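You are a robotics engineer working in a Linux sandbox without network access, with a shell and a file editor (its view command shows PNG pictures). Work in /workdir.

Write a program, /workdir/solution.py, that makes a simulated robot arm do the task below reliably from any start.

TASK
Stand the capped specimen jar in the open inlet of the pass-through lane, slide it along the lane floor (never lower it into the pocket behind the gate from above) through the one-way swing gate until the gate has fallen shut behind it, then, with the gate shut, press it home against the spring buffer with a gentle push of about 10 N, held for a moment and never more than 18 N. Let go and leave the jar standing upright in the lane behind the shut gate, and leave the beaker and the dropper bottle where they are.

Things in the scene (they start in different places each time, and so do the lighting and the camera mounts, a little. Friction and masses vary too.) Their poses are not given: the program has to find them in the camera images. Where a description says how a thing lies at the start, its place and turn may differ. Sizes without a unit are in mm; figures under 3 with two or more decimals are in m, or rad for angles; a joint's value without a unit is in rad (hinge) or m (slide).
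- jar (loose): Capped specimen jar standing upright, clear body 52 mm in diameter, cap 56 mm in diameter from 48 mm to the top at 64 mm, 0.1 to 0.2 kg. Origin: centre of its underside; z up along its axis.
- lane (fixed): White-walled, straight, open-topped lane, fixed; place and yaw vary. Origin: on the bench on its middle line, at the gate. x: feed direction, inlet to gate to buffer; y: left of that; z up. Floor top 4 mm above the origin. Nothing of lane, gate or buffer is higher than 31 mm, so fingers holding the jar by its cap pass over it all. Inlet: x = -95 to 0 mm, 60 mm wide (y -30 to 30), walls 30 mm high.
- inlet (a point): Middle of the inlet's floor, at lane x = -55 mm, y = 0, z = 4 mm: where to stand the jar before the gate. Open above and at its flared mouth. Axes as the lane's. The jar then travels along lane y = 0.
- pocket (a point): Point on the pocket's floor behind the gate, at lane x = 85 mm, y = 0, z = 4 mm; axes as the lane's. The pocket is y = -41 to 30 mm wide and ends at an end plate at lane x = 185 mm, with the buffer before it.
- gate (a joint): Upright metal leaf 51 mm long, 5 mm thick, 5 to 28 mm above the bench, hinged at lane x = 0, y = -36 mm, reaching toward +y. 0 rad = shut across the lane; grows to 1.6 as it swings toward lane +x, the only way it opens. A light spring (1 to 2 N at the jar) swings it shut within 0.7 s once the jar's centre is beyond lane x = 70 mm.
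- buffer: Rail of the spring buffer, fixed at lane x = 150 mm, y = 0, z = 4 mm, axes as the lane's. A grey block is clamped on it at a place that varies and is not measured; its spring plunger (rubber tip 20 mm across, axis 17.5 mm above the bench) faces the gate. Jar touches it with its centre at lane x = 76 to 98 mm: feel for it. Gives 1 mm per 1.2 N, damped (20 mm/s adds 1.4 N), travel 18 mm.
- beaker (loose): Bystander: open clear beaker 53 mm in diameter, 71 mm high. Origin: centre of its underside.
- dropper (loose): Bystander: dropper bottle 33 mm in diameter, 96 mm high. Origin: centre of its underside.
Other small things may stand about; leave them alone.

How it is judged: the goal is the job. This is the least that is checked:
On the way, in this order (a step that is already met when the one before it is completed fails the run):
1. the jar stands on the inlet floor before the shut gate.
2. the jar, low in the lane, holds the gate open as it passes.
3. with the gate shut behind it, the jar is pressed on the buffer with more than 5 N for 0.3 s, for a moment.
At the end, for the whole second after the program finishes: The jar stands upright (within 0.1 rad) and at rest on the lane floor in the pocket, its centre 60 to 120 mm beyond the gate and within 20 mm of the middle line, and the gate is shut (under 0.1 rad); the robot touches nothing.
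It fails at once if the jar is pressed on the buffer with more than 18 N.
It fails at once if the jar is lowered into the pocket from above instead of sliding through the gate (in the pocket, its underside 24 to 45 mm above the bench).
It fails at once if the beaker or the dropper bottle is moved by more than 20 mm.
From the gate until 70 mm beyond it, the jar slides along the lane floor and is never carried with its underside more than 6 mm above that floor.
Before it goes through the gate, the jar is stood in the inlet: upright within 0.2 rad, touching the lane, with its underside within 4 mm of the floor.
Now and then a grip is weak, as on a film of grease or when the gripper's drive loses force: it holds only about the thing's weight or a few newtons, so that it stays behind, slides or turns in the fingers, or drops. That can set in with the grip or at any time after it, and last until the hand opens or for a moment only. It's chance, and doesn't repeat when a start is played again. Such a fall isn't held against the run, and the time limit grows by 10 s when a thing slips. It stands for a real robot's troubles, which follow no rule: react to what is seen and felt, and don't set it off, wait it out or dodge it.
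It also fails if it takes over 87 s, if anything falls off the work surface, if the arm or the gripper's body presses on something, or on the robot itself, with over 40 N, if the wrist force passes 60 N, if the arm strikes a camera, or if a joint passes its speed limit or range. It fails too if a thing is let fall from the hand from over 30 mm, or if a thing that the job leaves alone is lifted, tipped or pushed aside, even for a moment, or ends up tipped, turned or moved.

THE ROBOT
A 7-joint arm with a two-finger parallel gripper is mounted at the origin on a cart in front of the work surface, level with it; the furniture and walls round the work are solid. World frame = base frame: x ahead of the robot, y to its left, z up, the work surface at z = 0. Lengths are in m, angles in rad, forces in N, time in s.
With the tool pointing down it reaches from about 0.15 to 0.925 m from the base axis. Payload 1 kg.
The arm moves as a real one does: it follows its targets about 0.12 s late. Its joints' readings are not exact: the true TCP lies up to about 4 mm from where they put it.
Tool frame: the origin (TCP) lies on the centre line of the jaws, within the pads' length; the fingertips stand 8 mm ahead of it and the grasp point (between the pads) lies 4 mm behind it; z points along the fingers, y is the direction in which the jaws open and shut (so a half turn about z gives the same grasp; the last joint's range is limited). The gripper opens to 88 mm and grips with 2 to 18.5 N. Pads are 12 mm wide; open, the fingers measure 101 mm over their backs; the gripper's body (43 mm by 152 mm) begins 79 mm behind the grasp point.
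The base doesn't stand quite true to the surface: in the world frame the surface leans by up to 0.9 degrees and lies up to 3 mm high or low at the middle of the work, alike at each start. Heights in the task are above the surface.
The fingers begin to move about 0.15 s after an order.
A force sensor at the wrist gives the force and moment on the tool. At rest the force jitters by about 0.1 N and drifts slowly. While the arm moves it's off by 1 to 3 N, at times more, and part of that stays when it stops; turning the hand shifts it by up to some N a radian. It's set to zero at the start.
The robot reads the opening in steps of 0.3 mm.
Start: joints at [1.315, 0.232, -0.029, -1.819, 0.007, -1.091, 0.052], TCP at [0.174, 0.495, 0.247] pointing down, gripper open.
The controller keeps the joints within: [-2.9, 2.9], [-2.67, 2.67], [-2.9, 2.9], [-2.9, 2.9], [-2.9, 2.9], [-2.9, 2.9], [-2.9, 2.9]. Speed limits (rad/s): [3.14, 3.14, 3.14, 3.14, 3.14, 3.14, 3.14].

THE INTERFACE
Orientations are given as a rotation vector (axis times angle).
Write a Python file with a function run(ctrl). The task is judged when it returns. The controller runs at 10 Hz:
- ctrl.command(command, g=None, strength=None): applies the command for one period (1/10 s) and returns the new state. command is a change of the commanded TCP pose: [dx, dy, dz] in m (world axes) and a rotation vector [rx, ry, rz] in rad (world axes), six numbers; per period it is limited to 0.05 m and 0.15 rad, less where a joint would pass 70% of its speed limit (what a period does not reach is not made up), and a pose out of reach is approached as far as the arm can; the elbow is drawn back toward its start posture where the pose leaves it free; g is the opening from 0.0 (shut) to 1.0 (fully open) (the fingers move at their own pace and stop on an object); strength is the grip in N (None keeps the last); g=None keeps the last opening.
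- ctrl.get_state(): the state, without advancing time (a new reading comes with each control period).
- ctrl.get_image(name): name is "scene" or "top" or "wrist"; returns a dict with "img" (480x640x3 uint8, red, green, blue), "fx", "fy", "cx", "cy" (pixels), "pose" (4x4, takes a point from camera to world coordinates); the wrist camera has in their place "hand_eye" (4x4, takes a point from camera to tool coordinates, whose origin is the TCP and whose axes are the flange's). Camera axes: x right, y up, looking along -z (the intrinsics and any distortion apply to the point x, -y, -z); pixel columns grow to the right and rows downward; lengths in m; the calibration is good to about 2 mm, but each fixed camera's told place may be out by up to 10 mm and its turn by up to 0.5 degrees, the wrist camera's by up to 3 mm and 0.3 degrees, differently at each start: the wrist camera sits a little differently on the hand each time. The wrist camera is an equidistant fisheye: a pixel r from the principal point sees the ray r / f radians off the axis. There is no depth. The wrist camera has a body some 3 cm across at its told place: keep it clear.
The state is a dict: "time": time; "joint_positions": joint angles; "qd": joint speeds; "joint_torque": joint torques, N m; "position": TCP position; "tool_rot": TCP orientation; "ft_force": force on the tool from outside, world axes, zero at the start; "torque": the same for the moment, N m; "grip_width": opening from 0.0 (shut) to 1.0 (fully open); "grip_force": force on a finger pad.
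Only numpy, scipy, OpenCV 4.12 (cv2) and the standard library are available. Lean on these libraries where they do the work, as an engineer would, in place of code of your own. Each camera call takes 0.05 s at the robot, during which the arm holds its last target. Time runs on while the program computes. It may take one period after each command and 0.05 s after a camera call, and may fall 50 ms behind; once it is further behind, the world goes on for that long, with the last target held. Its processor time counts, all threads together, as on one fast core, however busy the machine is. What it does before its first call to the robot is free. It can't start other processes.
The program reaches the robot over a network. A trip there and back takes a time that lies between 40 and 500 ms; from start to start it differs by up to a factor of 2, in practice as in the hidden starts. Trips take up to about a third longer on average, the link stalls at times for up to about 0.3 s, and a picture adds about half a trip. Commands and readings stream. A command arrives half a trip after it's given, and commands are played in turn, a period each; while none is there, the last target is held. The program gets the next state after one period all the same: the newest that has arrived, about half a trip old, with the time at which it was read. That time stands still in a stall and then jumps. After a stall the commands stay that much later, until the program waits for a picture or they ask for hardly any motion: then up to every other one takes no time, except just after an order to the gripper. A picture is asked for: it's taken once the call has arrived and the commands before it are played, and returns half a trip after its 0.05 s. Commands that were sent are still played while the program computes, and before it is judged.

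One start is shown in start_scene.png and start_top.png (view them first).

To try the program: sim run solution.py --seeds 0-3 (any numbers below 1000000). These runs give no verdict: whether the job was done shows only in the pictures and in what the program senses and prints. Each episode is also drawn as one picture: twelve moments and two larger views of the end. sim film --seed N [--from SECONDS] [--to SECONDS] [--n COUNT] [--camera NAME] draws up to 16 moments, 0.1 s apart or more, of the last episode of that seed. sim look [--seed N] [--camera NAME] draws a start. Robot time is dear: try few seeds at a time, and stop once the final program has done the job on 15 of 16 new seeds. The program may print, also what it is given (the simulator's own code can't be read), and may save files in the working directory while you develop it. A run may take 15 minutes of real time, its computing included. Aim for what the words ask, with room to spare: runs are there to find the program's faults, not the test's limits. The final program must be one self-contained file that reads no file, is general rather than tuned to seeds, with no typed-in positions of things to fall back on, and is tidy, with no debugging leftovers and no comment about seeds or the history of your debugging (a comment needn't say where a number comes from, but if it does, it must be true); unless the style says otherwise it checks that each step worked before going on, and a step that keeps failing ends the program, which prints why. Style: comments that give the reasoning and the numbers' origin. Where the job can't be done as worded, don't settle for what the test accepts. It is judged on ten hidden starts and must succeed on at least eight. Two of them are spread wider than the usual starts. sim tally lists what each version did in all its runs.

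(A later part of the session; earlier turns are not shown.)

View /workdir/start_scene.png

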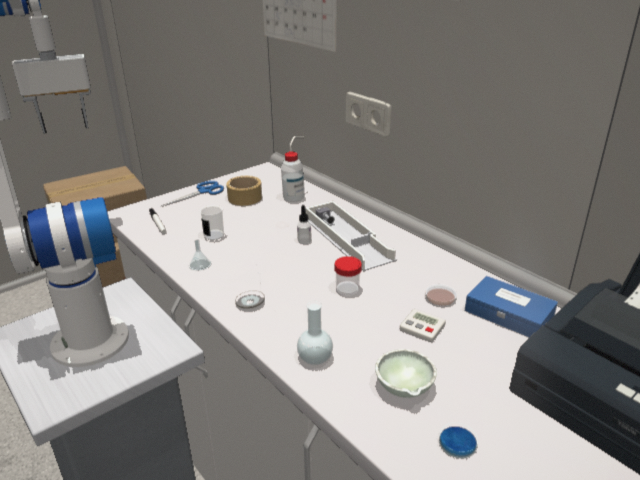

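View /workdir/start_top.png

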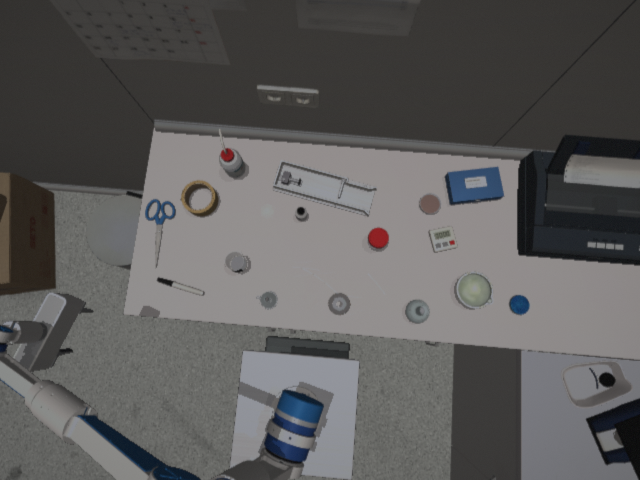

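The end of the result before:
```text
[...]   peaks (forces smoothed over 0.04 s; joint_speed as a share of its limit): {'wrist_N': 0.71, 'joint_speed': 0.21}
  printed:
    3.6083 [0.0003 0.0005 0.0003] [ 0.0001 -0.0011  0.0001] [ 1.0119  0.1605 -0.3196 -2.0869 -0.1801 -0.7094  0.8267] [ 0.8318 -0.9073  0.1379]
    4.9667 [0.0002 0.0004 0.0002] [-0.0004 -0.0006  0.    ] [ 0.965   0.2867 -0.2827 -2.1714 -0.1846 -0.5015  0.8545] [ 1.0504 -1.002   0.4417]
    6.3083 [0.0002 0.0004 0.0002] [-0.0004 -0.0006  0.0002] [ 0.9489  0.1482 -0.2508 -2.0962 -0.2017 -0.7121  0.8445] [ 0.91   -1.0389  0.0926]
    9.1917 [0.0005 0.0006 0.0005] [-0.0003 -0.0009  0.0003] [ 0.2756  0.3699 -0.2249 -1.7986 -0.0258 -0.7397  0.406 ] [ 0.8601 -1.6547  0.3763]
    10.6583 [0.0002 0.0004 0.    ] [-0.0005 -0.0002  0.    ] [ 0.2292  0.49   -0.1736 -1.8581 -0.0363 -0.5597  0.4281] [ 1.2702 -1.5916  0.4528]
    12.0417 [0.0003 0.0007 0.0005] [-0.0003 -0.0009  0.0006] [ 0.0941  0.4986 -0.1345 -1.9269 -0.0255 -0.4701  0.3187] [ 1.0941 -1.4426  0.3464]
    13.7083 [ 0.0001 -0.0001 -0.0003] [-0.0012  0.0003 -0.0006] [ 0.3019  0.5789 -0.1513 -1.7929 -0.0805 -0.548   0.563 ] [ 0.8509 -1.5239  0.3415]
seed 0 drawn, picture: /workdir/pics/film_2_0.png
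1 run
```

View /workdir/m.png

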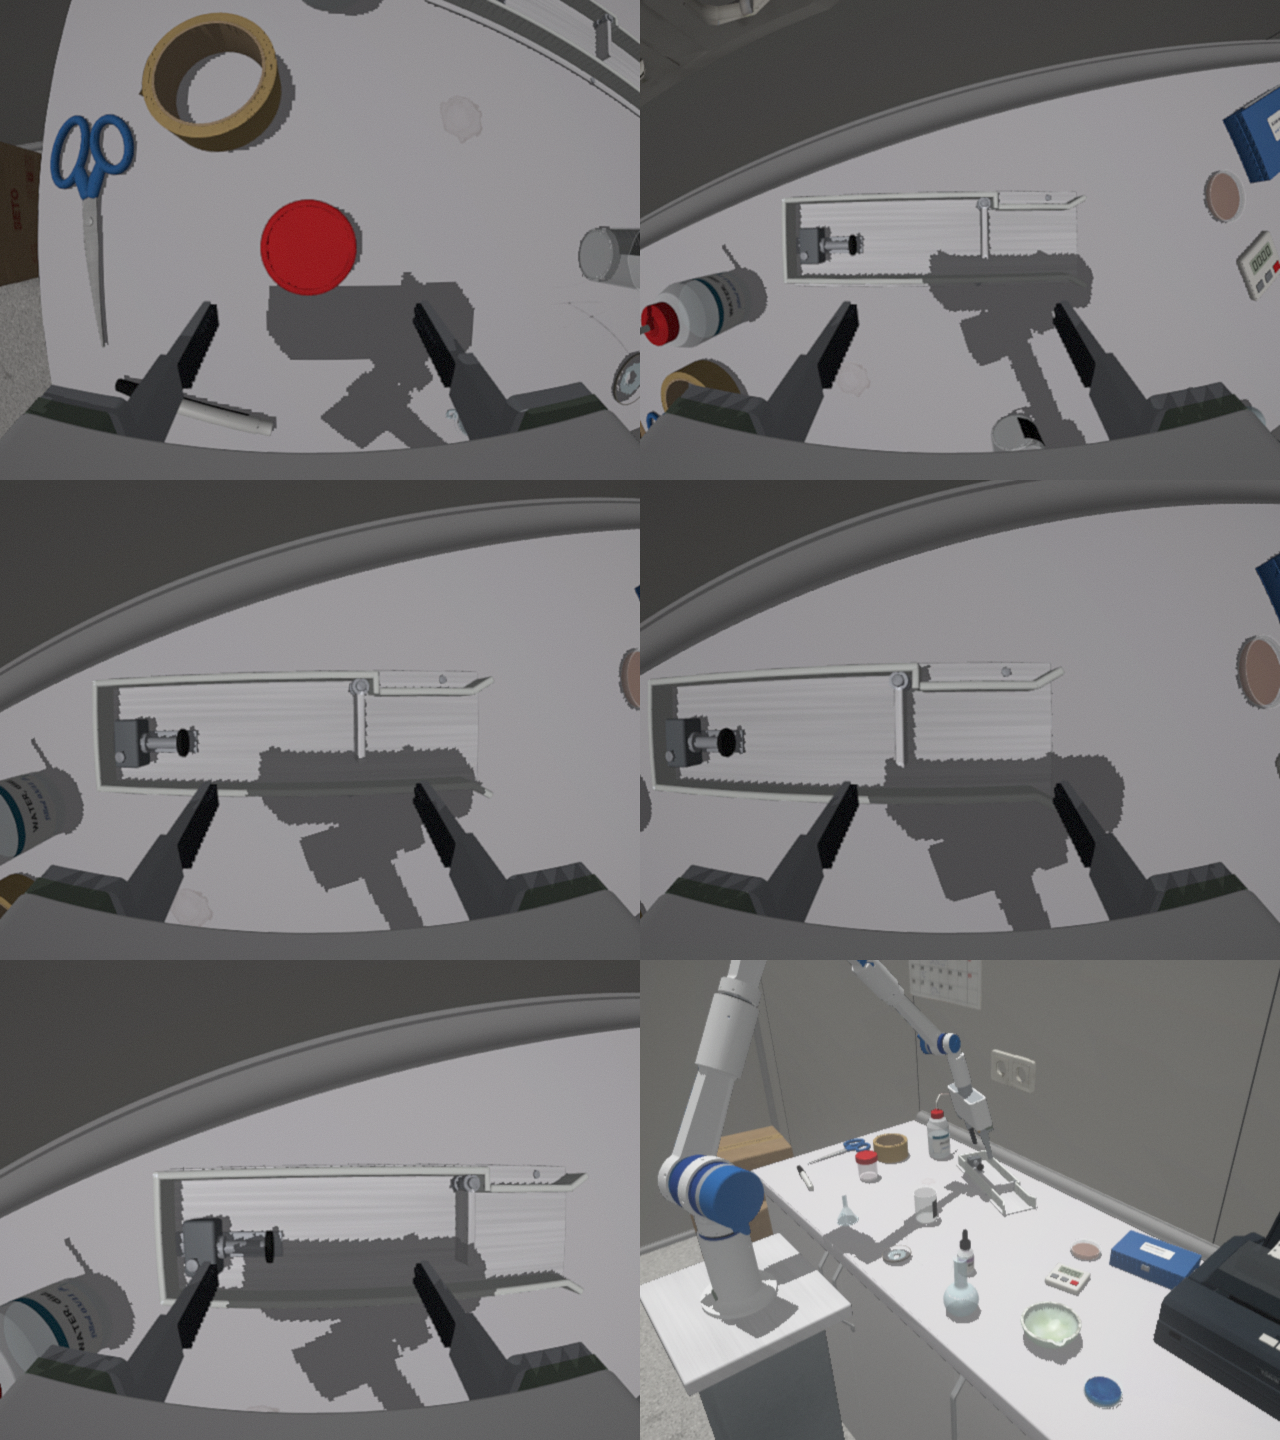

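```bash
cd /workdir; cat > lib.py <<'E'
import numpy as np,cv2,pickle
from scipy.spatial.transform import Rotation as Rot
def wpose(im,s):
    T=np.eye(4);T[:3,:3]=Rot.from_rotvec(s['tool_rot']).as_matrix();T[:3,3]=s['position']
    return T@im['hand_eye']
def proj(im,T,P):
    q=((P-T[:3,3])@T[:3,:3])*[1,-1,-1]
    if 'hand_eye' in im:
        r=np.hypot(q[...,0],q[...,1])+1e-12;k=np.arctan2(r,q[...,2])/r
    else: k=1/q[...,2]
    return im['cx']+im['fx']*q[...,0]*k, im['cy']+im['fy']*q[...,1]*k
def lanerect(im,T,x,y,yaw,z,res=0.00025):
    a=np.arange(0.21,-0.12,-res);b=np.arange(-0.06,0.055,res)
    B,A=np.meshgrid(b,a,indexing='ij');c,s=np.cos(yaw),np.sin(yaw)
    P=np.stack([x+c*A-s*B,y+s*A+c*B,A*0+z],-1)
    u,v=proj(im,T,P)
    o=cv2.remap(im['img'],u.astype('f4'),v.astype('f4'),cv2.INTER_CUBIC)[...,::-1].copy()
    for k in range(-120,211,10):
        px=int((210-k)/1000/res);cv2.line(o,(px,0),(px,8),(0,255,0))
        if k%20==0:cv2.putText(o,str(k),(px-10,20),0,.35,(0,255,0))
    for k in range(-60,56,10):
        py=int((k+60)/1000/res);cv2.line(o,(0,py),(8,py),(0,255,0));cv2.putText(o,str(k),(10,py+4),0,.35,(0,255,0))
    return o
E
python3 -c "
from lib import *
o=pickle.load(open('d/p1.pkl','rb'))
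cv2.imwrite('m.png',np.vstack([lanerect(w[0],wpose(*w),0.655,-0.045,np.radians(72),0.03) for w in o['w'][3:6]]))
print(o['w'][0][0]['hand_eye'])"
```

View /workdir/m.png

```text
[[-5.31179178e-04  9.58496518e-01  2.85103742e-01  7.61983256e-02]
 [ 9.99999858e-01  4.99097110e-04  1.85182633e-04  5.76628149e-04]
 [ 3.52024548e-05  2.85103800e-01 -9.58496647e-01 -1.39555142e-01]
 [ 0.00000000e+00  0.00000000e+00  0.00000000e+00  1.00000000e+00]]
```

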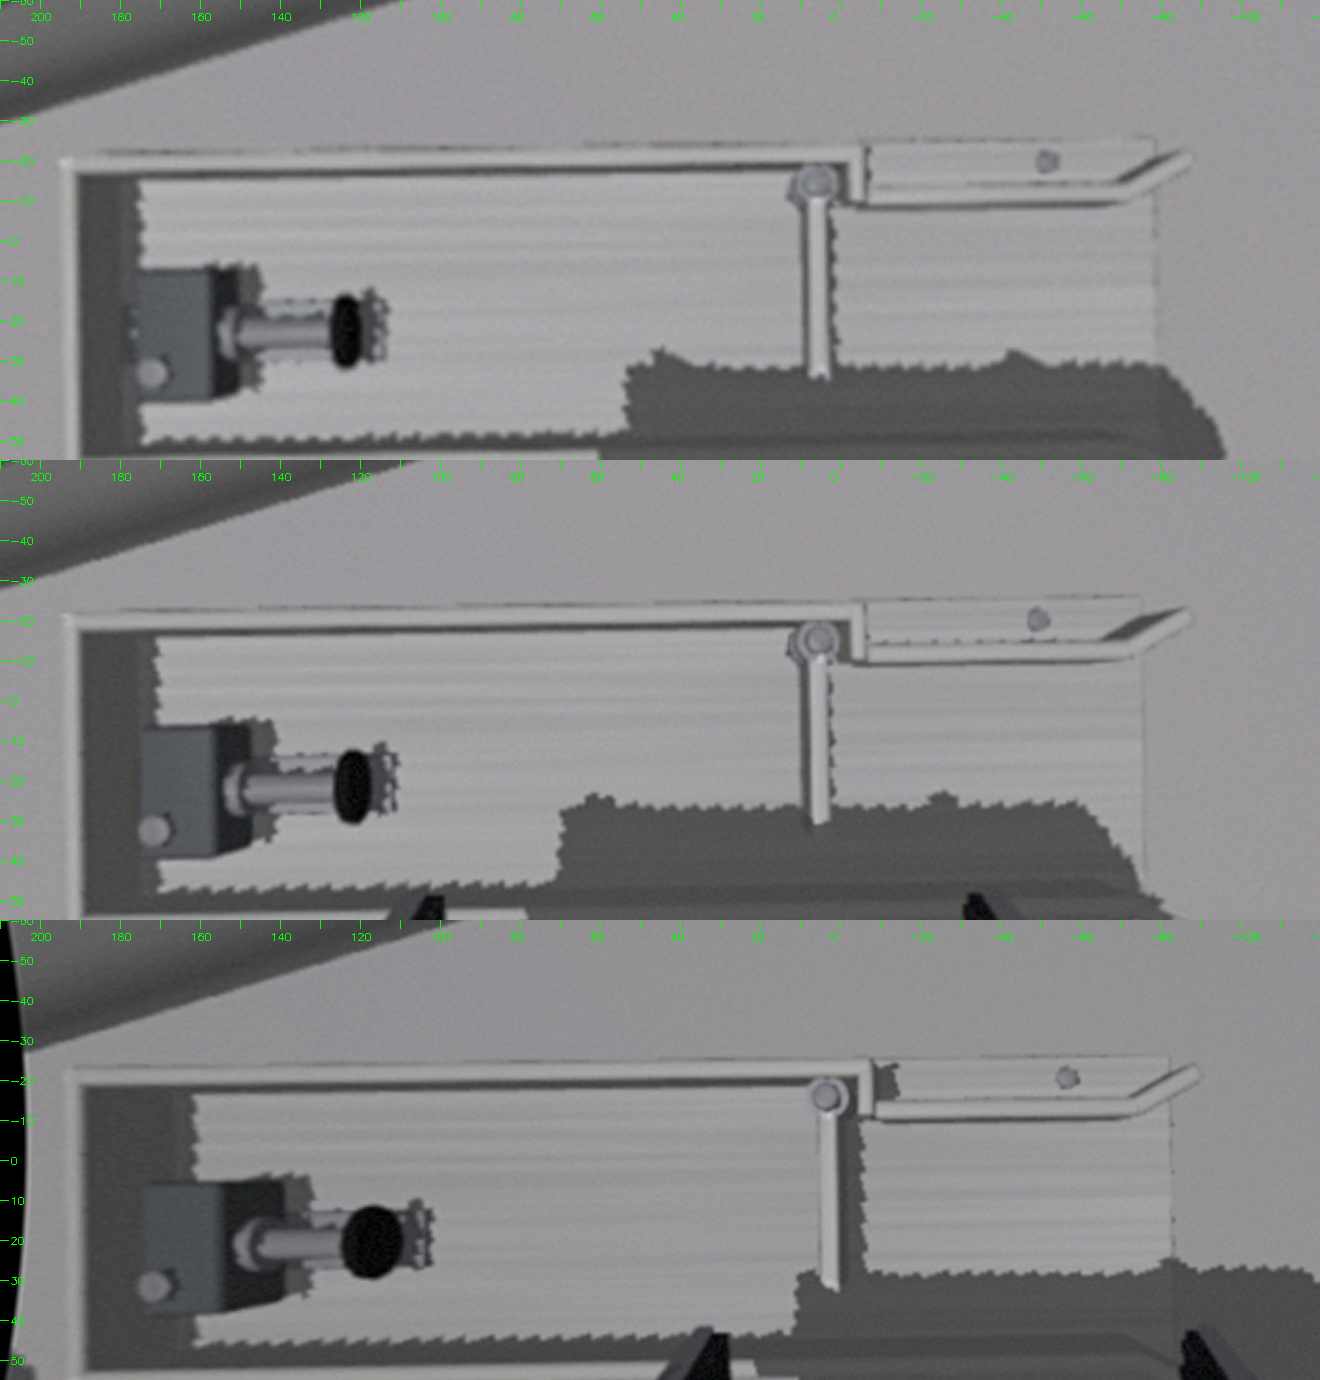

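```bash
cd /workdir; mkdir -p looks; for i in 1 2 3 4 5 6; do cp pics/look_$i.png looks/$((i-1)).png; done; for s in $(seq 6 35); do f=$(sim look --seed $s --camera top | sed 's/picture: //'); mv $f looks/$s.png; done; python3 -c "
import cv2,numpy as np
im=[cv2.imread(f'looks/{i}.png')[110:350,130:510] for i in range(6,36)]
cv2.imwrite('m.png',np.vstack([np.hstack(im[i:i+5]) for i in range(0,30,5)]))"
```

View /workdir/m.png

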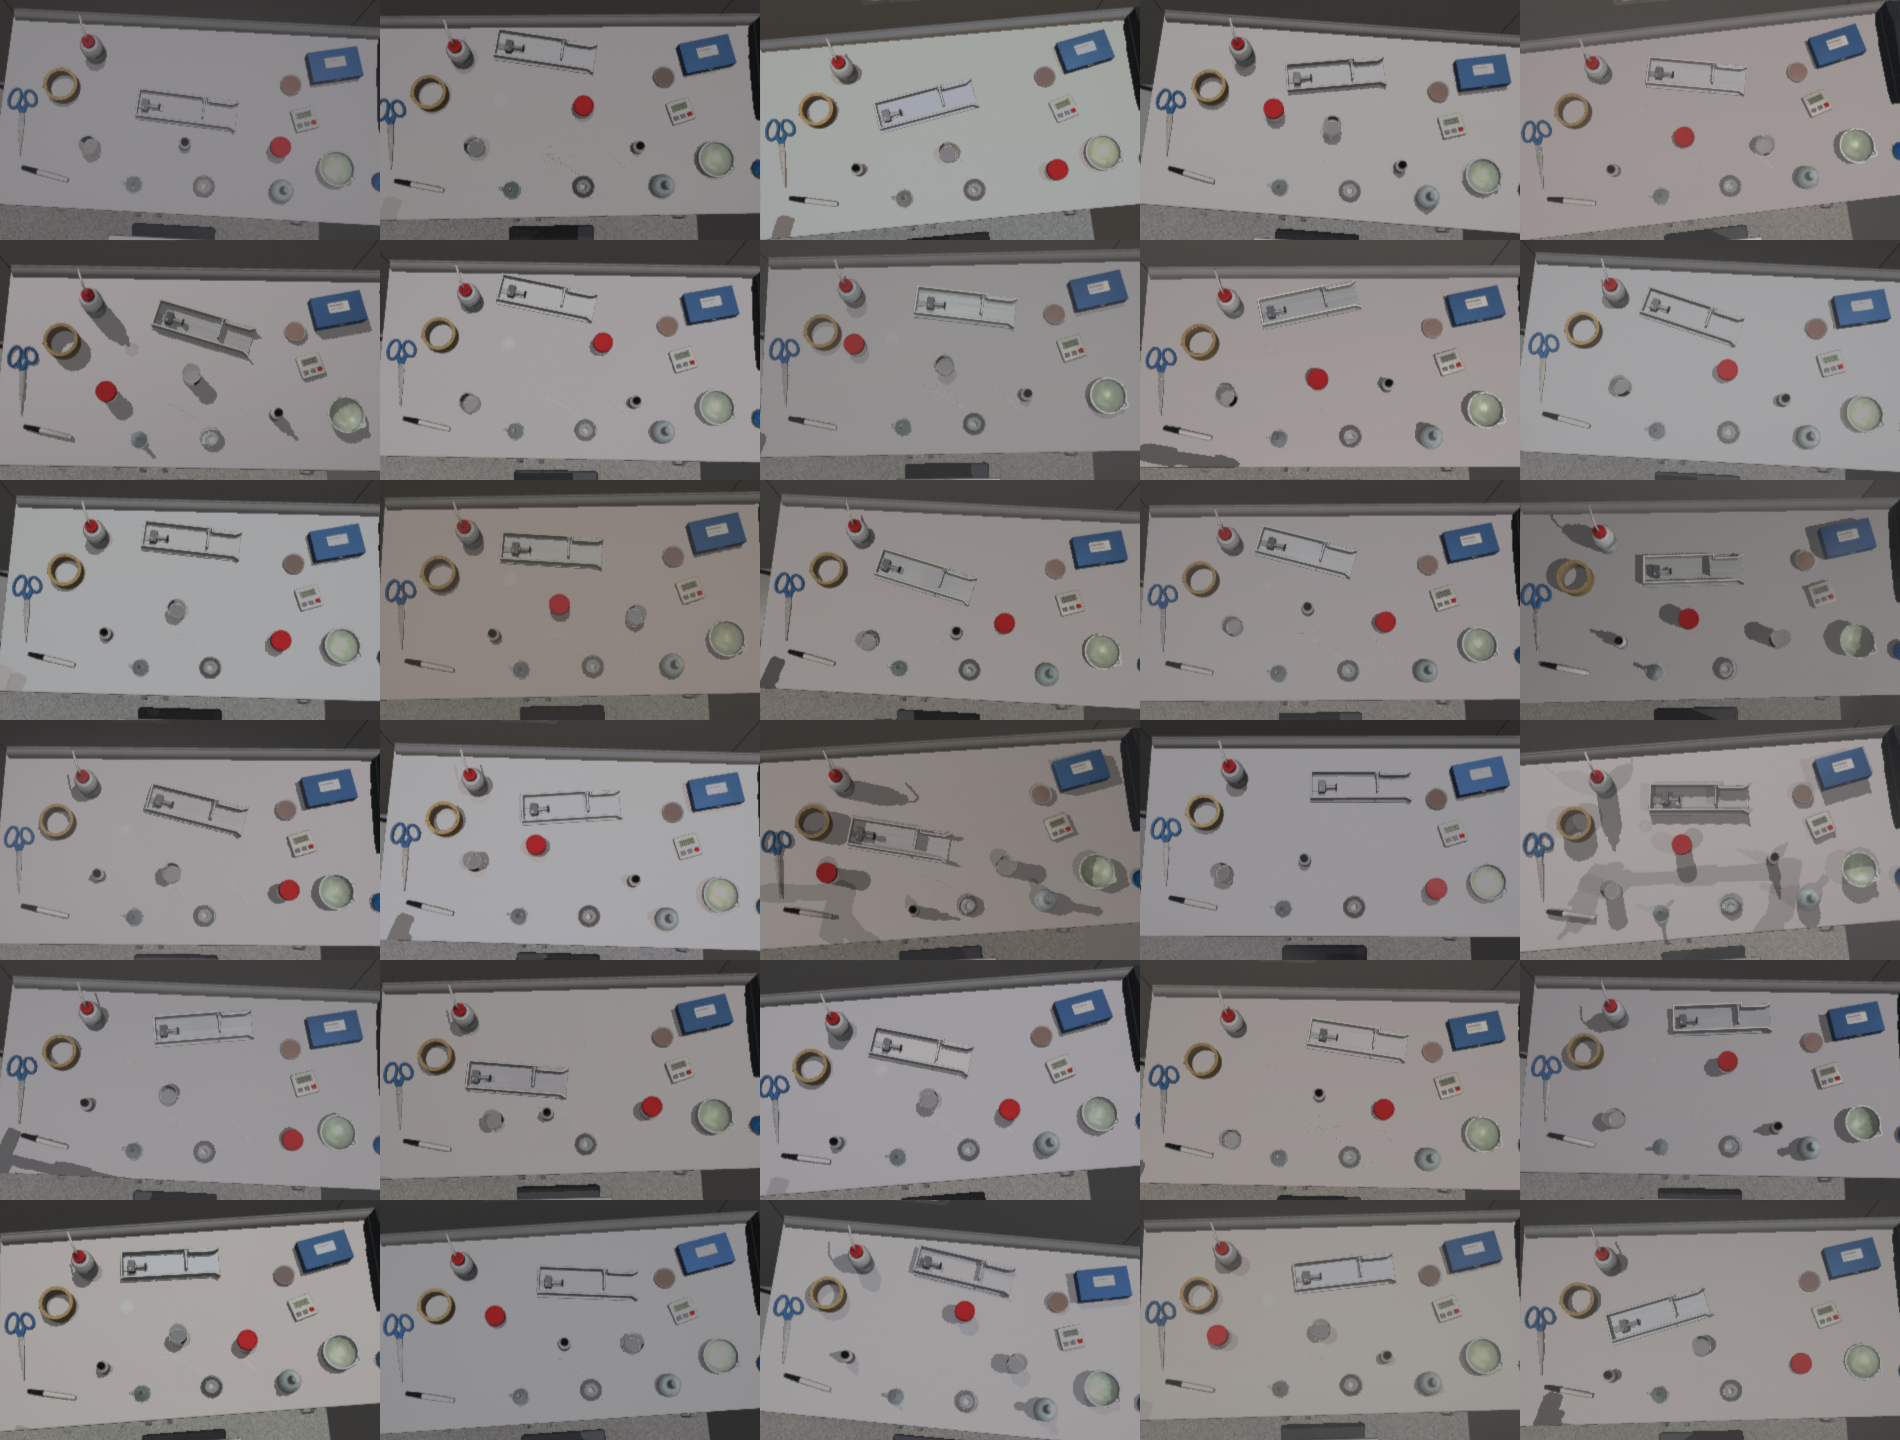

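```bash
cd /workdir; python3 -c "
from lib import *
np.set_printoptions(precision=2,suppress=True,linewidth=150)
o=pickle.load(open('d/p1.pkl','rb'))
for s in o['log'][:75]: print('%.2f'%s['time'],s['position']*1000,s['ft_force'],s['torque'],'%.3f'%np.abs(s['qd']).max())
im=o['w'][1][0]['img'][280:440,130:510,::-1]
cv2.imwrite('m.png',cv2.resize(np.clip(im*2.,0,255).astype('u1'),None,fx=4,fy=4,interpolation=cv2.INTER_CUBIC))
"
```

View /workdir/m.png

```text
0.43 [174.28 494.8  246.13] [-0.04  0.04 -0.05] [ 0.   -0.   -0.01] 0.001
0.52 [174.28 494.8  246.13] [ 0.14 -0.07 -0.03] [0. 0. 0.] 0.001
0.63 [174.28 494.8  246.13] [-0.02  0.01 -0.1 ] [ 0.02 -0.01 -0.  ] 0.002
0.73 [174.3  494.89 246.3 ] [-0.2  -0.04 -0.11] [-0.01 -0.01 -0.  ] 0.029
0.84 [175.7  493.68 246.24] [-0.2  -0.04  0.05] [0.01 0.01 0.  ] 0.097
0.93 [179.67 489.6  245.4 ] [-0.22 -0.01 -0.78] [-0.    0.02  0.  ] 0.161
1.04 [186.91 482.31 243.99] [0.13 0.56 0.44] [ 0.01 -0.   -0.  ] 0.233
1.13 [194.72 474.45 242.52] [ 0.42  0.64 -0.15] [-0.    0.01  0.01] 0.289
1.23 [204.73 464.31 240.63] [ 0.1   0.38 -0.19] [-0.    0.01 -0.01] 0.341
1.32 [215.03 453.72 238.64] [-0.61  0.24 -0.3 ] [-0.01  0.01 -0.01] 0.384
1.43 [228.57 439.91 236.02] [ 0.6  -0.77 -0.29] [-0.01  0.01 -0.  ] 0.425
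1.51 [238.65 429.61 234.07] [ 0.99  0.41 -0.35] [-0.01  0.01 -0.02] 0.452
1.63 [255.69 412.14 230.76] [ 0.55 -0.03  1.07] [-0.01  0.01 -0.  ] 0.460
1.74 [271.37 396.19 227.71] [0.73 0.19 0.32] [-0.02  0.01 -0.01] 0.491
1.84 [286.51 380.65 224.74] [ 0.89 -0.25 -0.09] [-0.03  0.03  0.  ] 0.500
1.93 [300.52 366.29 222.  ] [ 1.71 -0.22  0.53] [-0.03  0.03  0.  ] 0.499
2.04 [316.9  349.48 218.78] [ 1.7  -0.18 -0.05] [-0.03  0.02 -0.  ] 0.474
2.13 [329.15 336.7  216.34] [ 0.34 -0.32  0.68] [-0.02  0.05 -0.01] 0.428
2.22 [340.23 325.58 214.55] [-0.15 -1.16  0.51] [-0.02  0.04 -0.01] 0.434
2.33 [355.89 309.52 212.21] [1.24 0.54 0.4 ] [-0.03  0.04 -0.02] 0.411
2.43 [368.39 296.62 209.82] [ 1.29 -0.58 -0.58] [-0.03  0.04 -0.02] 0.374
2.53 [379.66 285.   207.59] [-0.74 -1.06  0.55] [-0.01  0.05 -0.01] 0.330
2.63 [389.49 274.9  205.64] [ 0.91 -1.07  0.29] [-0.04  0.03 -0.02] 0.282
2.73 [397.66 266.72 203.76] [ 1.48 -0.46 -0.66] [-0.04  0.04 -0.01] 0.226
2.83 [403.84 260.57 202.15] [ 1.22 -0.62  0.34] [-0.03  0.05 -0.02] 0.167
2.94 [408.24 255.97 201.05] [ 1.58 -0.6   0.17] [-0.02  0.06 -0.03] 0.096
3.03 [410.29 253.42 200.71] [ 1.24 -1.42  0.49] [-0.04  0.03 -0.03] 0.076
3.12 [410.54 253.46 200.24] [ 1.2  -0.83  0.09] [-0.03  0.04 -0.03] 0.080
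3.71 [410.32 254.4  200.36] [ 0.91 -1.03  0.15] [-0.03  0.03 -0.02] 0.002
3.81 [410.29 254.39 200.38] [ 0.84 -1.03  0.04] [-0.02  0.04 -0.01] 0.002
3.91 [410.27 254.38 200.39] [ 1.05 -0.87  0.19] [-0.03  0.05 -0.02] 0.003
4.02 [410.84 254.93 196.63] [ 0.6  -0.5   1.27] [-0.04  0.04 -0.03] 0.285
4.11 [411.38 255.51 181.95] [ 1.61 -1.22  1.29] [-0.03  0.03 -0.02] 0.566
4.21 [410.85 255.15 156.3 ] [ 1.99 -1.27  0.82] [-0.01  0.03 -0.01] 0.644
4.31 [409.6  253.87 133.81] [ 1.07 -0.94 -0.48] [-0.02  0.07 -0.03] 0.426
4.41 [409.23 253.41 122.71] [ 0.63 -0.6  -0.03] [-0.03  0.06 -0.01] 0.143
4.48 [409.8  253.95 121.12] [ 1.01 -0.85  0.08] [-0.03  0.05 -0.01] 0.052
5.05 [410.2  254.36 120.22] [ 0.83 -1.05  0.4 ] [-0.02  0.06 -0.02] 0.002
5.17 [410.2  254.34 120.21] [ 0.85 -1.28  0.33] [-0.02  0.06 -0.03] 0.002
5.26 [410.19 254.35 120.2 ] [ 0.97 -1.07  0.39] [-0.04  0.05 -0.01] 0.001
5.36 [409.01 253.23 122.14] [ 0.82 -0.94  0.08] [-0.03  0.07 -0.02] 0.211
5.46 [408.57 252.14 135.07] [ 0.34 -1.31 -0.07] [-0.03  0.05 -0.02] 0.540
5.57 [409.76 252.52 162.04] [ 0.43 -1.78  0.96] [-0.03  0.05 -0.03] 0.670
5.65 [410.83 253.35 182.82] [ 0.53 -0.93  1.42] [-0.04  0.02 -0.01] 0.481
5.76 [410.82 254.26 197.6 ] [ 1.18 -1.41  1.02] [-0.02  0.04 -0.03] 0.166
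5.86 [409.85 254.18 199.58] [ 1.03 -0.95  0.31] [-0.02  0.06 -0.02] 0.048
6.43 [410.25 254.38 200.34] [ 1.01 -1.    0.24] [-0.03  0.03 -0.04] 0.002
6.53 [410.24 254.37 200.37] [ 1.07 -1.03  0.33] [-0.02  0.04 -0.02] 0.001
6.62 [410.25 254.38 200.39] [ 1.09 -0.8   0.23] [-0.03  0.05 -0.02] 0.001
6.73 [410.67 253.78 200.38] [ 1.01 -1.03  0.38] [-0.03  0.05 -0.02] 0.050
6.83 [412.62 250.73 200.36] [ 1.01 -1.1   0.52] [-0.03  0.05 -0.03] 0.124
6.93 [417.39 245.64 200.96] [ 0.77 -0.65  0.89] [-0.02  0.06 -0.  ] 0.196
7.04 [426.12 235.74 201.05] [ 0.88 -1.23  0.76] [-0.01  0.06 -0.02] 0.271
7.13 [435.84 223.85 200.83] [ 0.37 -0.67  1.22] [-0.03  0.04 -0.02] 0.329
7.22 [446.93 210.38 200.72] [ 1.02 -0.68  0.28] [-0.02  0.05 -0.02] 0.377
7.33 [460.27 194.16 200.69] [ 1.28 -1.29  0.22] [-0.02  0.06 -0.02] 0.384
7.43 [474.2  177.46 200.71] [ 0.57 -0.18  0.4 ] [-0.03  0.04 -0.02] 0.451
7.53 [488.46 160.28 200.74] [ 1.1  -0.51  0.16] [-0.02  0.05 -0.02] 0.487
7.64 [507.56 137.37 200.77] [ 0.58 -1.55  0.01] [-0.02  0.04 -0.01] 0.509
7.72 [520.09 122.46 200.82] [ 0.82 -0.63  0.04] [-0.04  0.05 -0.02] 0.512
7.83 [539.17  99.15 200.83] [ 1.2  -0.58  0.43] [-0.01  0.04 -0.01] 0.501
7.93 [555.    78.77 200.96] [0.78 0.41 1.19] [-0.02  0.06 -0.03] 0.479
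8.04 [571.01  58.33 201.06] [ 0.71 -1.22 -0.08] [-0.03  0.04 -0.03] 0.440
8.12 [582.32  44.47 201.03] [ 0.35 -1.31  0.78] [-0.03  0.03 -0.02] 0.399
8.22 [593.47  30.78 201.  ] [ 0.45 -0.99  0.65] [-0.01  0.04 -0.02] 0.350
8.33 [605.23  16.24 200.94] [ 1.25 -2.76  0.83] [-0.02  0.03 -0.04] 0.279
8.43 [612.74   7.53 200.74] [ 0.53 -2.03  0.4 ] [-0.03  0.04 -0.03] 0.205
8.53 [617.56   2.43 200.53] [ 1.1  -1.18  0.08] [-0.03  0.03 -0.01] 0.129
8.63 [619.54   0.56 200.38] [ 1.14 -1.86 -0.08] [-0.02  0.04 -0.02] 0.068
8.72 [620.     0.47 200.09] [ 1.18 -1.39  0.44] [-0.    0.04 -0.03] 0.064
9.30 [620.34   0.4  200.44] [ 0.94 -1.54  0.36] [-0.04  0.05 -0.02] 0.003
9.40 [620.28   0.37 200.42] [ 1.04 -1.51  0.38] [-0.03  0.05 -0.01] 0.002
9.45 [620.25   0.39 200.41] [ 0.97 -1.45  0.31] [-0.01  0.04 -0.03] 0.001
9.62 [621.16   0.38 198.22] [ 1.51 -1.5   1.23] [-0.02  0.04 -0.02] 0.174
9.70 [622.95   0.46 188.34] [ 1.33 -1.22  0.76] [-0.03  0.03 -0.03] 0.334
```

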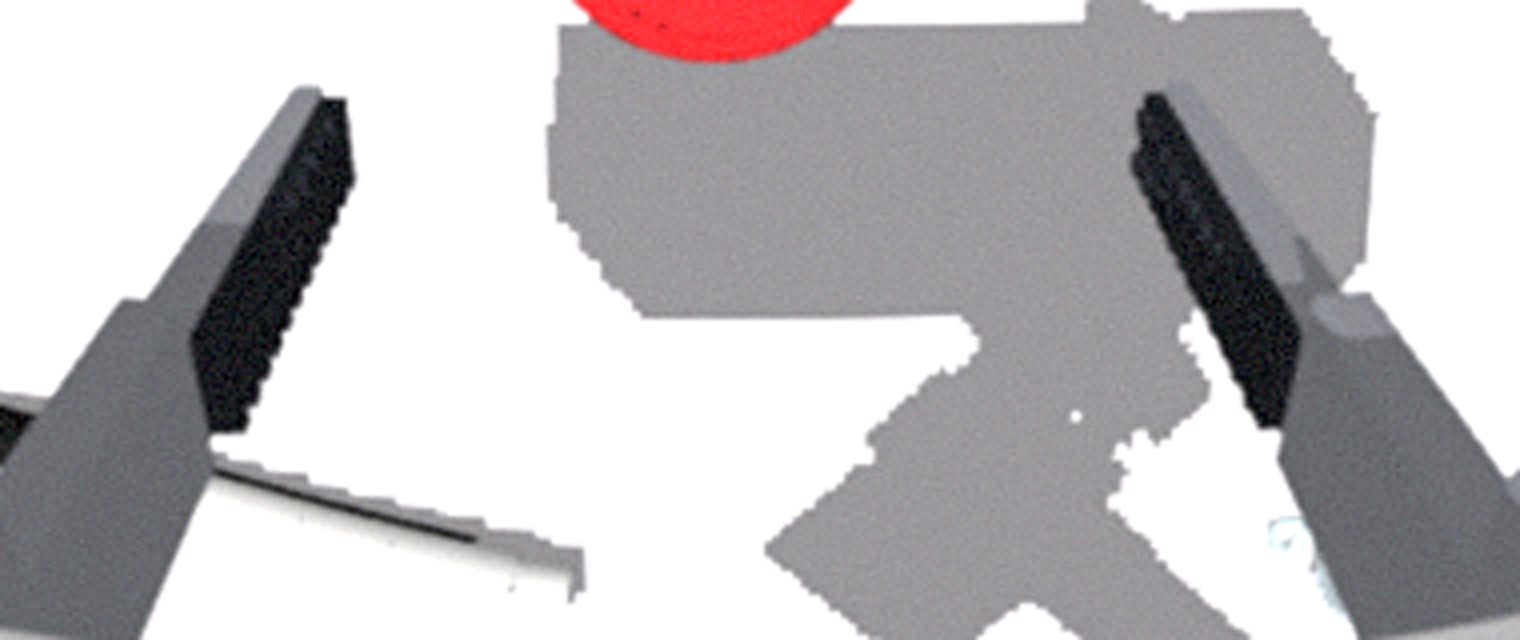

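```bash
cd /workdir; cat > per.py <<'E'
import cv2
import numpy as np
from scipy.optimize import least_squares
from scipy.spatial.transform import Rotation as Rot

UP = np.array([0.0, 0.0, 1.0])
JAR_H, CAP_H, CAP_R = 0.064, 0.016, 0.028
FLOOR_Z, WALL_Z, GATE_Z = 0.004, 0.030, 0.028

class Failure(Exception):
    pass

class View:
    """A picture together with the pose of its camera in the world."""

    def __init__(self, shot, state=None):
        self.img = shot["img"]
        self.f = np.array([shot["fx"], shot["fy"]])
        self.c = np.array([shot["cx"], shot["cy"]])
        self.fisheye = "hand_eye" in shot
        if self.fisheye:
            tool = Rot.from_rotvec(state["tool_rot"]).as_matrix()
            rot = tool @ shot["hand_eye"][:3, :3]
            self.eye = state["position"] + tool @ shot["hand_eye"][:3, 3]
        else:
            rot, self.eye = shot["pose"][:3, :3], shot["pose"][:3, 3]
        self.rot = rot * [1, -1, -1]  # x right, y down, z forward
        # Log brightness makes an edge equally strong in light and in shadow.
        self.log = np.log(self.img.astype(np.float32).mean(axis=2) + 8.0)

    def pixels(self, points):
        q = (points - self.eye) @ self.rot
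        if self.fisheye:
            r = np.hypot(q[..., 0], q[..., 1]) + 1e-12
            scale = np.arctan2(r, q[..., 2]) / r
        else:
            scale = 1.0 / q[..., 2]
        return self.c + self.f * q[..., :2] * scale[..., None]

    def rays(self, pixels):
        q = (pixels - self.c) / self.f
        r = np.linalg.norm(q, axis=-1, keepdims=True) + 1e-12
        angle = r if self.fisheye else np.arctan(r)
        return np.concatenate([q / r * np.sin(angle), np.cos(angle)], axis=-1) @ self.rot.T

    def on_level(self, pixels, z):
        rays = self.rays(pixels)
        return self.eye + rays * ((z - self.eye[2]) / rays[..., 2:])

    def sample(self, channel, points):
        uv = self.pixels(points).astype(np.float32)
        return cv2.remap(channel, uv, None, cv2.INTER_LINEAR, borderMode=cv2.BORDER_REPLICATE)


def level_grid(centre, half, cell, z):
    """World points of a square level grid; columns run along x and rows along y."""
    ticks = np.arange(-round(half / cell), round(half / cell) + 1) * cell
    x, y = np.meshgrid(centre[0] + ticks, centre[1] + ticks)
    return np.dstack([x, y, np.full_like(x, z)])


class Lane:
    def __init__(self, origin, yaw, pitch=0.0):
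        self.origin, self.yaw, self.pitch = np.array(origin, float), yaw, pitch
        self.axes = Rot.from_euler("ZY", [yaw, pitch]).as_matrix()

    def world(self, local):
        return self.origin + np.asarray(local) @ self.axes.T

    def local(self, world):
        return (world - self.origin) @ self.axes


def search_lane(view, centre, half, yaws, cell=0.003):
    grid = level_grid(centre, half, cell, WALL_Z)
    flat = view.sample(view.log, grid)
    size = flat.shape[0]
    mid = (size - 1) / 2

    def box_mean(img, x0, x1, y0, y1):
        w, h = round((x1 - x0) / cell) | 1, round((y1 - y0) / cell) | 1
        shift = np.float32([[1, 0, -round((x0 + x1) / 2 / cell)], [0, 1, -round((y0 + y1) / 2 / cell)]])
        return cv2.warpAffine(cv2.blur(img, (w, h)), shift, (size, size), flags=cv2.INTER_NEAREST)

    dark = cv2.morphologyEx(flat, cv2.MORPH_BLACKHAT, np.ones((15, 15), np.uint8))
    best = (-1.0, None)
    for yaw in yaws:
        turn = cv2.getRotationMatrix2D((mid, mid), np.degrees(yaw), 1.0)
        img = cv2.warpAffine(flat, turn, (size, size), borderMode=cv2.BORDER_REPLICATE)
        gx, gy = (np.minimum(np.abs(cv2.Sobel(img, cv2.CV_32F, *d)) / 8, 0.08) for d in ((1, 0), (0, 1)))
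        along, across = gy - gx, gx - gy
        parts = [box_mean(along, -0.07, 0.18, 0.027, 0.037),
                 box_mean(along, 0.0, 0.18, -0.048, -0.038),
                 box_mean(along, -0.07, -0.015, -0.037, -0.027),
                 box_mean(across, 0.182, 0.192, -0.036, 0.026),
                 box_mean(across, -0.005, 0.005, -0.028, 0.012),
                 0.1 * box_mean(cv2.warpAffine(np.minimum(dark, 0.8), turn, (size, size)), 0.115, 0.165, -0.008, 0.008)]
        score = np.maximum(parts, 0.002).prod(axis=0)
        _, top, _, at = cv2.minMaxLoc(score)
        if top > best[0]:
            col, row = cv2.invertAffineTransform(turn) @ [*at, 1.0]
            best = (top, Lane([centre[0] + (col - mid) * cell, centre[1] + (row - mid) * cell, 0.0], yaw))
    return best[1], best[0] ** (1 / 6)


# from, to, height, direction toward the darker side
EDGES = [((-0.070, 0.030), (0.180, 0.030), WALL_Z, (0, -1)),
         ((0.012, -0.041), (0.180, -0.041), WALL_Z, (0, 1)),
         ((-0.070, -0.030), (-0.014, -0.030), WALL_Z, (0, 1)),
         ((0.185, -0.036), (0.185, 0.026), WALL_Z, (-1, 0)),
         ((0.0025, -0.026), (0.0025, 0.012), GATE_Z, (1, 0))]


def edge_points():
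    points, normals, part = [], [], []
    for k, (a, b, z, n) in enumerate(EDGES):
        for p in np.linspace(a, b, int(np.linalg.norm(np.subtract(a, b)) / 0.004)):
            points.append([*p, z]); normals.append([*n, 0.0]); part.append(k)
    return np.array(points), np.array(normals), np.array(part)


def find_edges(view, lane, points, normals, reach):
    step = 0.0002
    offsets = np.arange(-reach - 0.001, reach + 0.001, step)
    line = points[:, None] + offsets[:, None] * normals[:, None]
    tangent = np.cross(normals, UP)[:, None]
    profile = np.mean([view.sample(view.log, lane.world(line + t * tangent))
                       for t in np.linspace(-0.002, 0.002, 5)], axis=0)
    fall = -gaussian_filter1d(profile, 2.0, axis=1, order=1)[:, 5:-5] / step * 0.001
    return offsets[5:-5][fall.argmax(axis=1)], fall.max(axis=1)

from scipy.ndimage import gaussian_filter1d

def fit_lane(view, lane):
    points, normals, part = edge_points()
    for reach in (0.007, 0.004, 0.002, 0.0015):
        offset, strength = find_edges(view, lane, points, normals, reach)
        rays = view.rays(view.pixels(lane.world(points + offset[:, None] * normals)))
        seen = strength > 0.02

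        def misses(p):
            trial = Lane(p[:3], p[3], p[4])
            eye, way = trial.local(view.eye), rays @ trial.axes
            hit = eye + way * ((points[:, 2] - eye[2]) / way[:, 2])[:, None]
            return ((hit - points) * normals).sum(axis=1) - p[5]

        def cost(p):
            return np.r_[misses(p)[seen], 0.03 * p[2], 0.02 * p[4], 0.3 * p[5]]

        p = least_squares(cost, [*lane.origin, lane.yaw, lane.pitch, 0.0], loss="cauchy", f_scale=reach / 5, x_scale=0.001).x
        lane = Lane(p[:3], p[3], p[4])
    good = seen & (np.abs(misses(p)) < 0.0007)
    return lane, [good[part == k].mean() for k in range(len(EDGES))], p[5], [np.median(misses(p)[part==k])*1000 for k in range(len(EDGES))]


def redness(view):
    rgb = view.img.astype(np.float32)
    return (rgb[..., 0] - rgb[..., 1:].max(axis=2)) / (rgb[..., 0] + 20.0)


def red_outlines(view):
    mask = (redness(view) > 0.35).astype(np.uint8)
    outlines, _ = cv2.findContours(mask, cv2.RETR_EXTERNAL, cv2.CHAIN_APPROX_NONE)
    return [o[:, 0].astype(float) for o in outlines if len(o) > 25]


def cap_misses(view, rays, top):
    """How far each ray passes outside the cap whose top's centre is at top."""
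    slope = rays[:, :2] / rays[:, 2:]
    at_top = view.eye[:2] + slope * (top[2] - view.eye[2]) - top[:2]
    depth = np.clip((at_top * slope).sum(axis=1) / ((slope ** 2).sum(axis=1) + 1e-12), 0.0, CAP_H)
    return np.linalg.norm(at_top - slope * depth[:, None], axis=1) - CAP_R


def fit_cap(view, outline, z):
    rays = view.rays(outline)
    top = view.on_level(outline, z).mean(axis=0)
    pixel = (view.eye[2] - z) / view.f[0]
    for scale in (4*pixel, pixel/2):
        top = least_squares(lambda p: cap_misses(view, rays, p) + pixel / 2, top, loss="cauchy", f_scale=scale, x_scale=0.001).x
    return top, np.mean(np.abs(cap_misses(view, rays, top) + pixel / 2) < 1.2 * pixel)
E
cat > t1.py <<'E'
from per import *
import pickle,time
np.set_printoptions(precision=4,suppress=True,linewidth=150)
o=pickle.load(open('d/p1.pkl','rb'))
top=View(o['top'])
t=time.time();L,sc=search_lane(top,[0.5,0],0.5,np.radians(np.arange(0,360,3)));print(L.origin,np.degrees(L.yaw),sc,time.time()-t)
for w in o['w'][3:]:
    v=View(*w); t=time.time()
    L2,sc=search_lane(v,L.origin,0.24,L.yaw+np.radians(np.arange(-6,7,1.5)),0.002)
    L3,*q=fit_lane(v,L2)
    print(L2.origin,np.degrees(L2.yaw),sc,L3.origin,np.degrees([L3.yaw,L3.pitch]),*map(np.array,q),time.time()-t)
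for v in [top]+[View(*w) for w in o['w'][:3]]:
    print([(len(c),*fit_cap(v,c,0.064)) for c in red_outlines(v)])
ims=[]
for i in range(36):
    sh=dict(o['top']);sh['img']=cv2.imread(f'looks/{i}.png')[...,::-1].copy();v=View(sh)
    L,sc=search_lane(v,[0.5,0],0.5,np.radians(np.arange(0,360,3)))
    im=sh['img'][...,::-1].copy()
    for a,b,z,n in EDGES: cv2.line(im,*[tuple(int(round(x)) for x in v.pixels(L.world([*p,z]))) for p in (a,b)],(0,255,0))
    ims.append(im[110:290,180:470]);print(i,round(sc,4),round(np.degrees(L.yaw)),L.origin[:2],[(round(cv2.contourArea(v.on_level(c,.064)[:,:2].astype('f4')*1000))) for c in red_outlines(v)])
cv2.imwrite('m.png',np.vstack([np.hstack(ims[i:i+6]) for i in range(0,36,6)]))
E
OMP_NUM_THREADS=1 python3 t1.py
```

View /workdir/m.png

```text
[ 0.636  -0.0379  0.    ] 72.0 0.05999196493558093 0.6455106735229492
[ 0.6347 -0.0353  0.    ] 72.0 0.04550946126060905 [ 0.6364 -0.0335 -0.0003] [72.8997 -0.1238] [1. 1. 1. 1. 1.] -6.405956416569038e-05 [-0.0379 -0.0021 -0.0753 -0.0735  0.0069] 0.08479523658752441
[ 0.6347 -0.0353  0.    ] 72.0 0.03524137050740579 [ 0.6368 -0.0341 -0.0016] [72.935  -0.4645] [0.9355 1.     1.     1.     1.    ] -9.899619234492867e-05 [-0.0189  0.0092 -0.0408 -0.0092  0.0062] 0.07816243171691895
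[ 0.636  -0.0379  0.    ] 73.5 0.04189595673851997 [ 0.637  -0.0371  0.0013] [72.8737 -0.3089] [0.9516 1.     1.     1.     1.    ] 0.00032417366591058755 [ 0.0205  0.0336 -0.1426  0.0132 -0.1206] 0.09403228759765625
[ 0.6378 -0.0322  0.    ] 72.0 0.028666404255459247 [ 0.6362 -0.0326 -0.0048] [73.0623 -0.7016] [0.8548 1.     1.     1.     1.    ] -0.0005970915806252388 [ 0.0742  0.086  -0.0856  0.0647  0.0484] 0.09883475303649902
[(56, array([ 0.4568,  0.2701, -0.0004]), np.float64(1.0)), (43, array([ 0.2097, -0.027 ,  1.3294]), np.float64(1.0))]
[(196, array([0.4372, 0.2585, 0.0584]), np.float64(1.0))]
[(269, array([0.4372, 0.2573, 0.0593]), np.float64(1.0))]
[(198, array([0.4374, 0.2585, 0.0586]), np.float64(1.0))]
0 0.0599 72 [ 0.636  -0.0379] [2198, 788]
1 0.0428 105 [0.516  0.0447] [2317, 846]
2 0.0544 78 [ 0.6193 -0.0591] [2100, 763]
3 0.0409 90 [ 0.677 -0.135] [2160, 771]
4 0.0497 78 [ 0.5897 -0.0252] [2166, 800, 567, 843, 1376]
5 0.0414 84 [ 0.5314 -0.0455] [2064, 773]
6 0.0385 81 [ 0.5109 -0.0655] [2013, 715]
7 0.047 78 [0.6848 0.0037] [2219, 849]
8 0.0424 105 [ 0.5526 -0.0108] [2153, 763, 10034]
9 0.0465 93 [ 0.6217 -0.0867] [2059, 786]
10 0.0426 84 [ 0.6171 -0.0334] [2028, 718, 20167]
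11 0.0566 72 [ 0.5786 -0.1076] [2139, 786]
12 0.0438 78 [ 0.6641 -0.0073] [2084, 751]
13 0.0425 81 [ 0.6366 -0.1158] [2132, 755]
14 0.0378 102 [ 0.6684 -0.0133] [2208, 838]
15 0.0471 69 [ 0.6017 -0.0197] [2073, 716]
16 0.0461 84 [ 0.6578 -0.0769] [2082, 738]
17 0.0456 84 [ 0.631  -0.0168] [2159, 787]
18 0.0534 72 [0.5474 0.0004] [2058, 767]
19 0.0522 75 [ 0.6229 -0.005 ] [2044, 703]
20 0.0527 90 [ 0.587 -0.024] [2144, 822]
21 0.0471 75 [ 0.5664 -0.0768] [2056, 608]
22 0.0465 90 [ 0.59  -0.081] [2090, 778, 168]
23 0.0476 78 [0.4879 0.0731] [2159, 798, 133, 521, 674]
24 0.0449 90 [ 0.653 -0.156] [2055, 775]
25 0.0447 90 [ 0.617 -0.042] [2036, 704, 265, 66, 2473]
26 0.0431 96 [ 0.6504 -0.1109] [2029, 753]
27 0.0469 84 [0.4896 0.0735] [2019, 751]
28 0.0512 78 [0.5649 0.0169] [2154, 799]
29 0.0413 78 [ 0.6006 -0.1471] [2099, 785]
30 0.0545 93 [ 0.6767 -0.1049] [2066, 723]
31 0.0502 93 [ 0.666  -0.0153] [2088, 777]
32 0.0497 87 [ 0.5989 -0.1193] [2122, 794]
33 0.0516 75 [ 0.6243 -0.0923] [2117, 749]
34 0.0507 96 [ 0.6349 -0.1065] [2090, 692]
35 0.0487 105 [0.5243 0.0717] [2036, 626]
```

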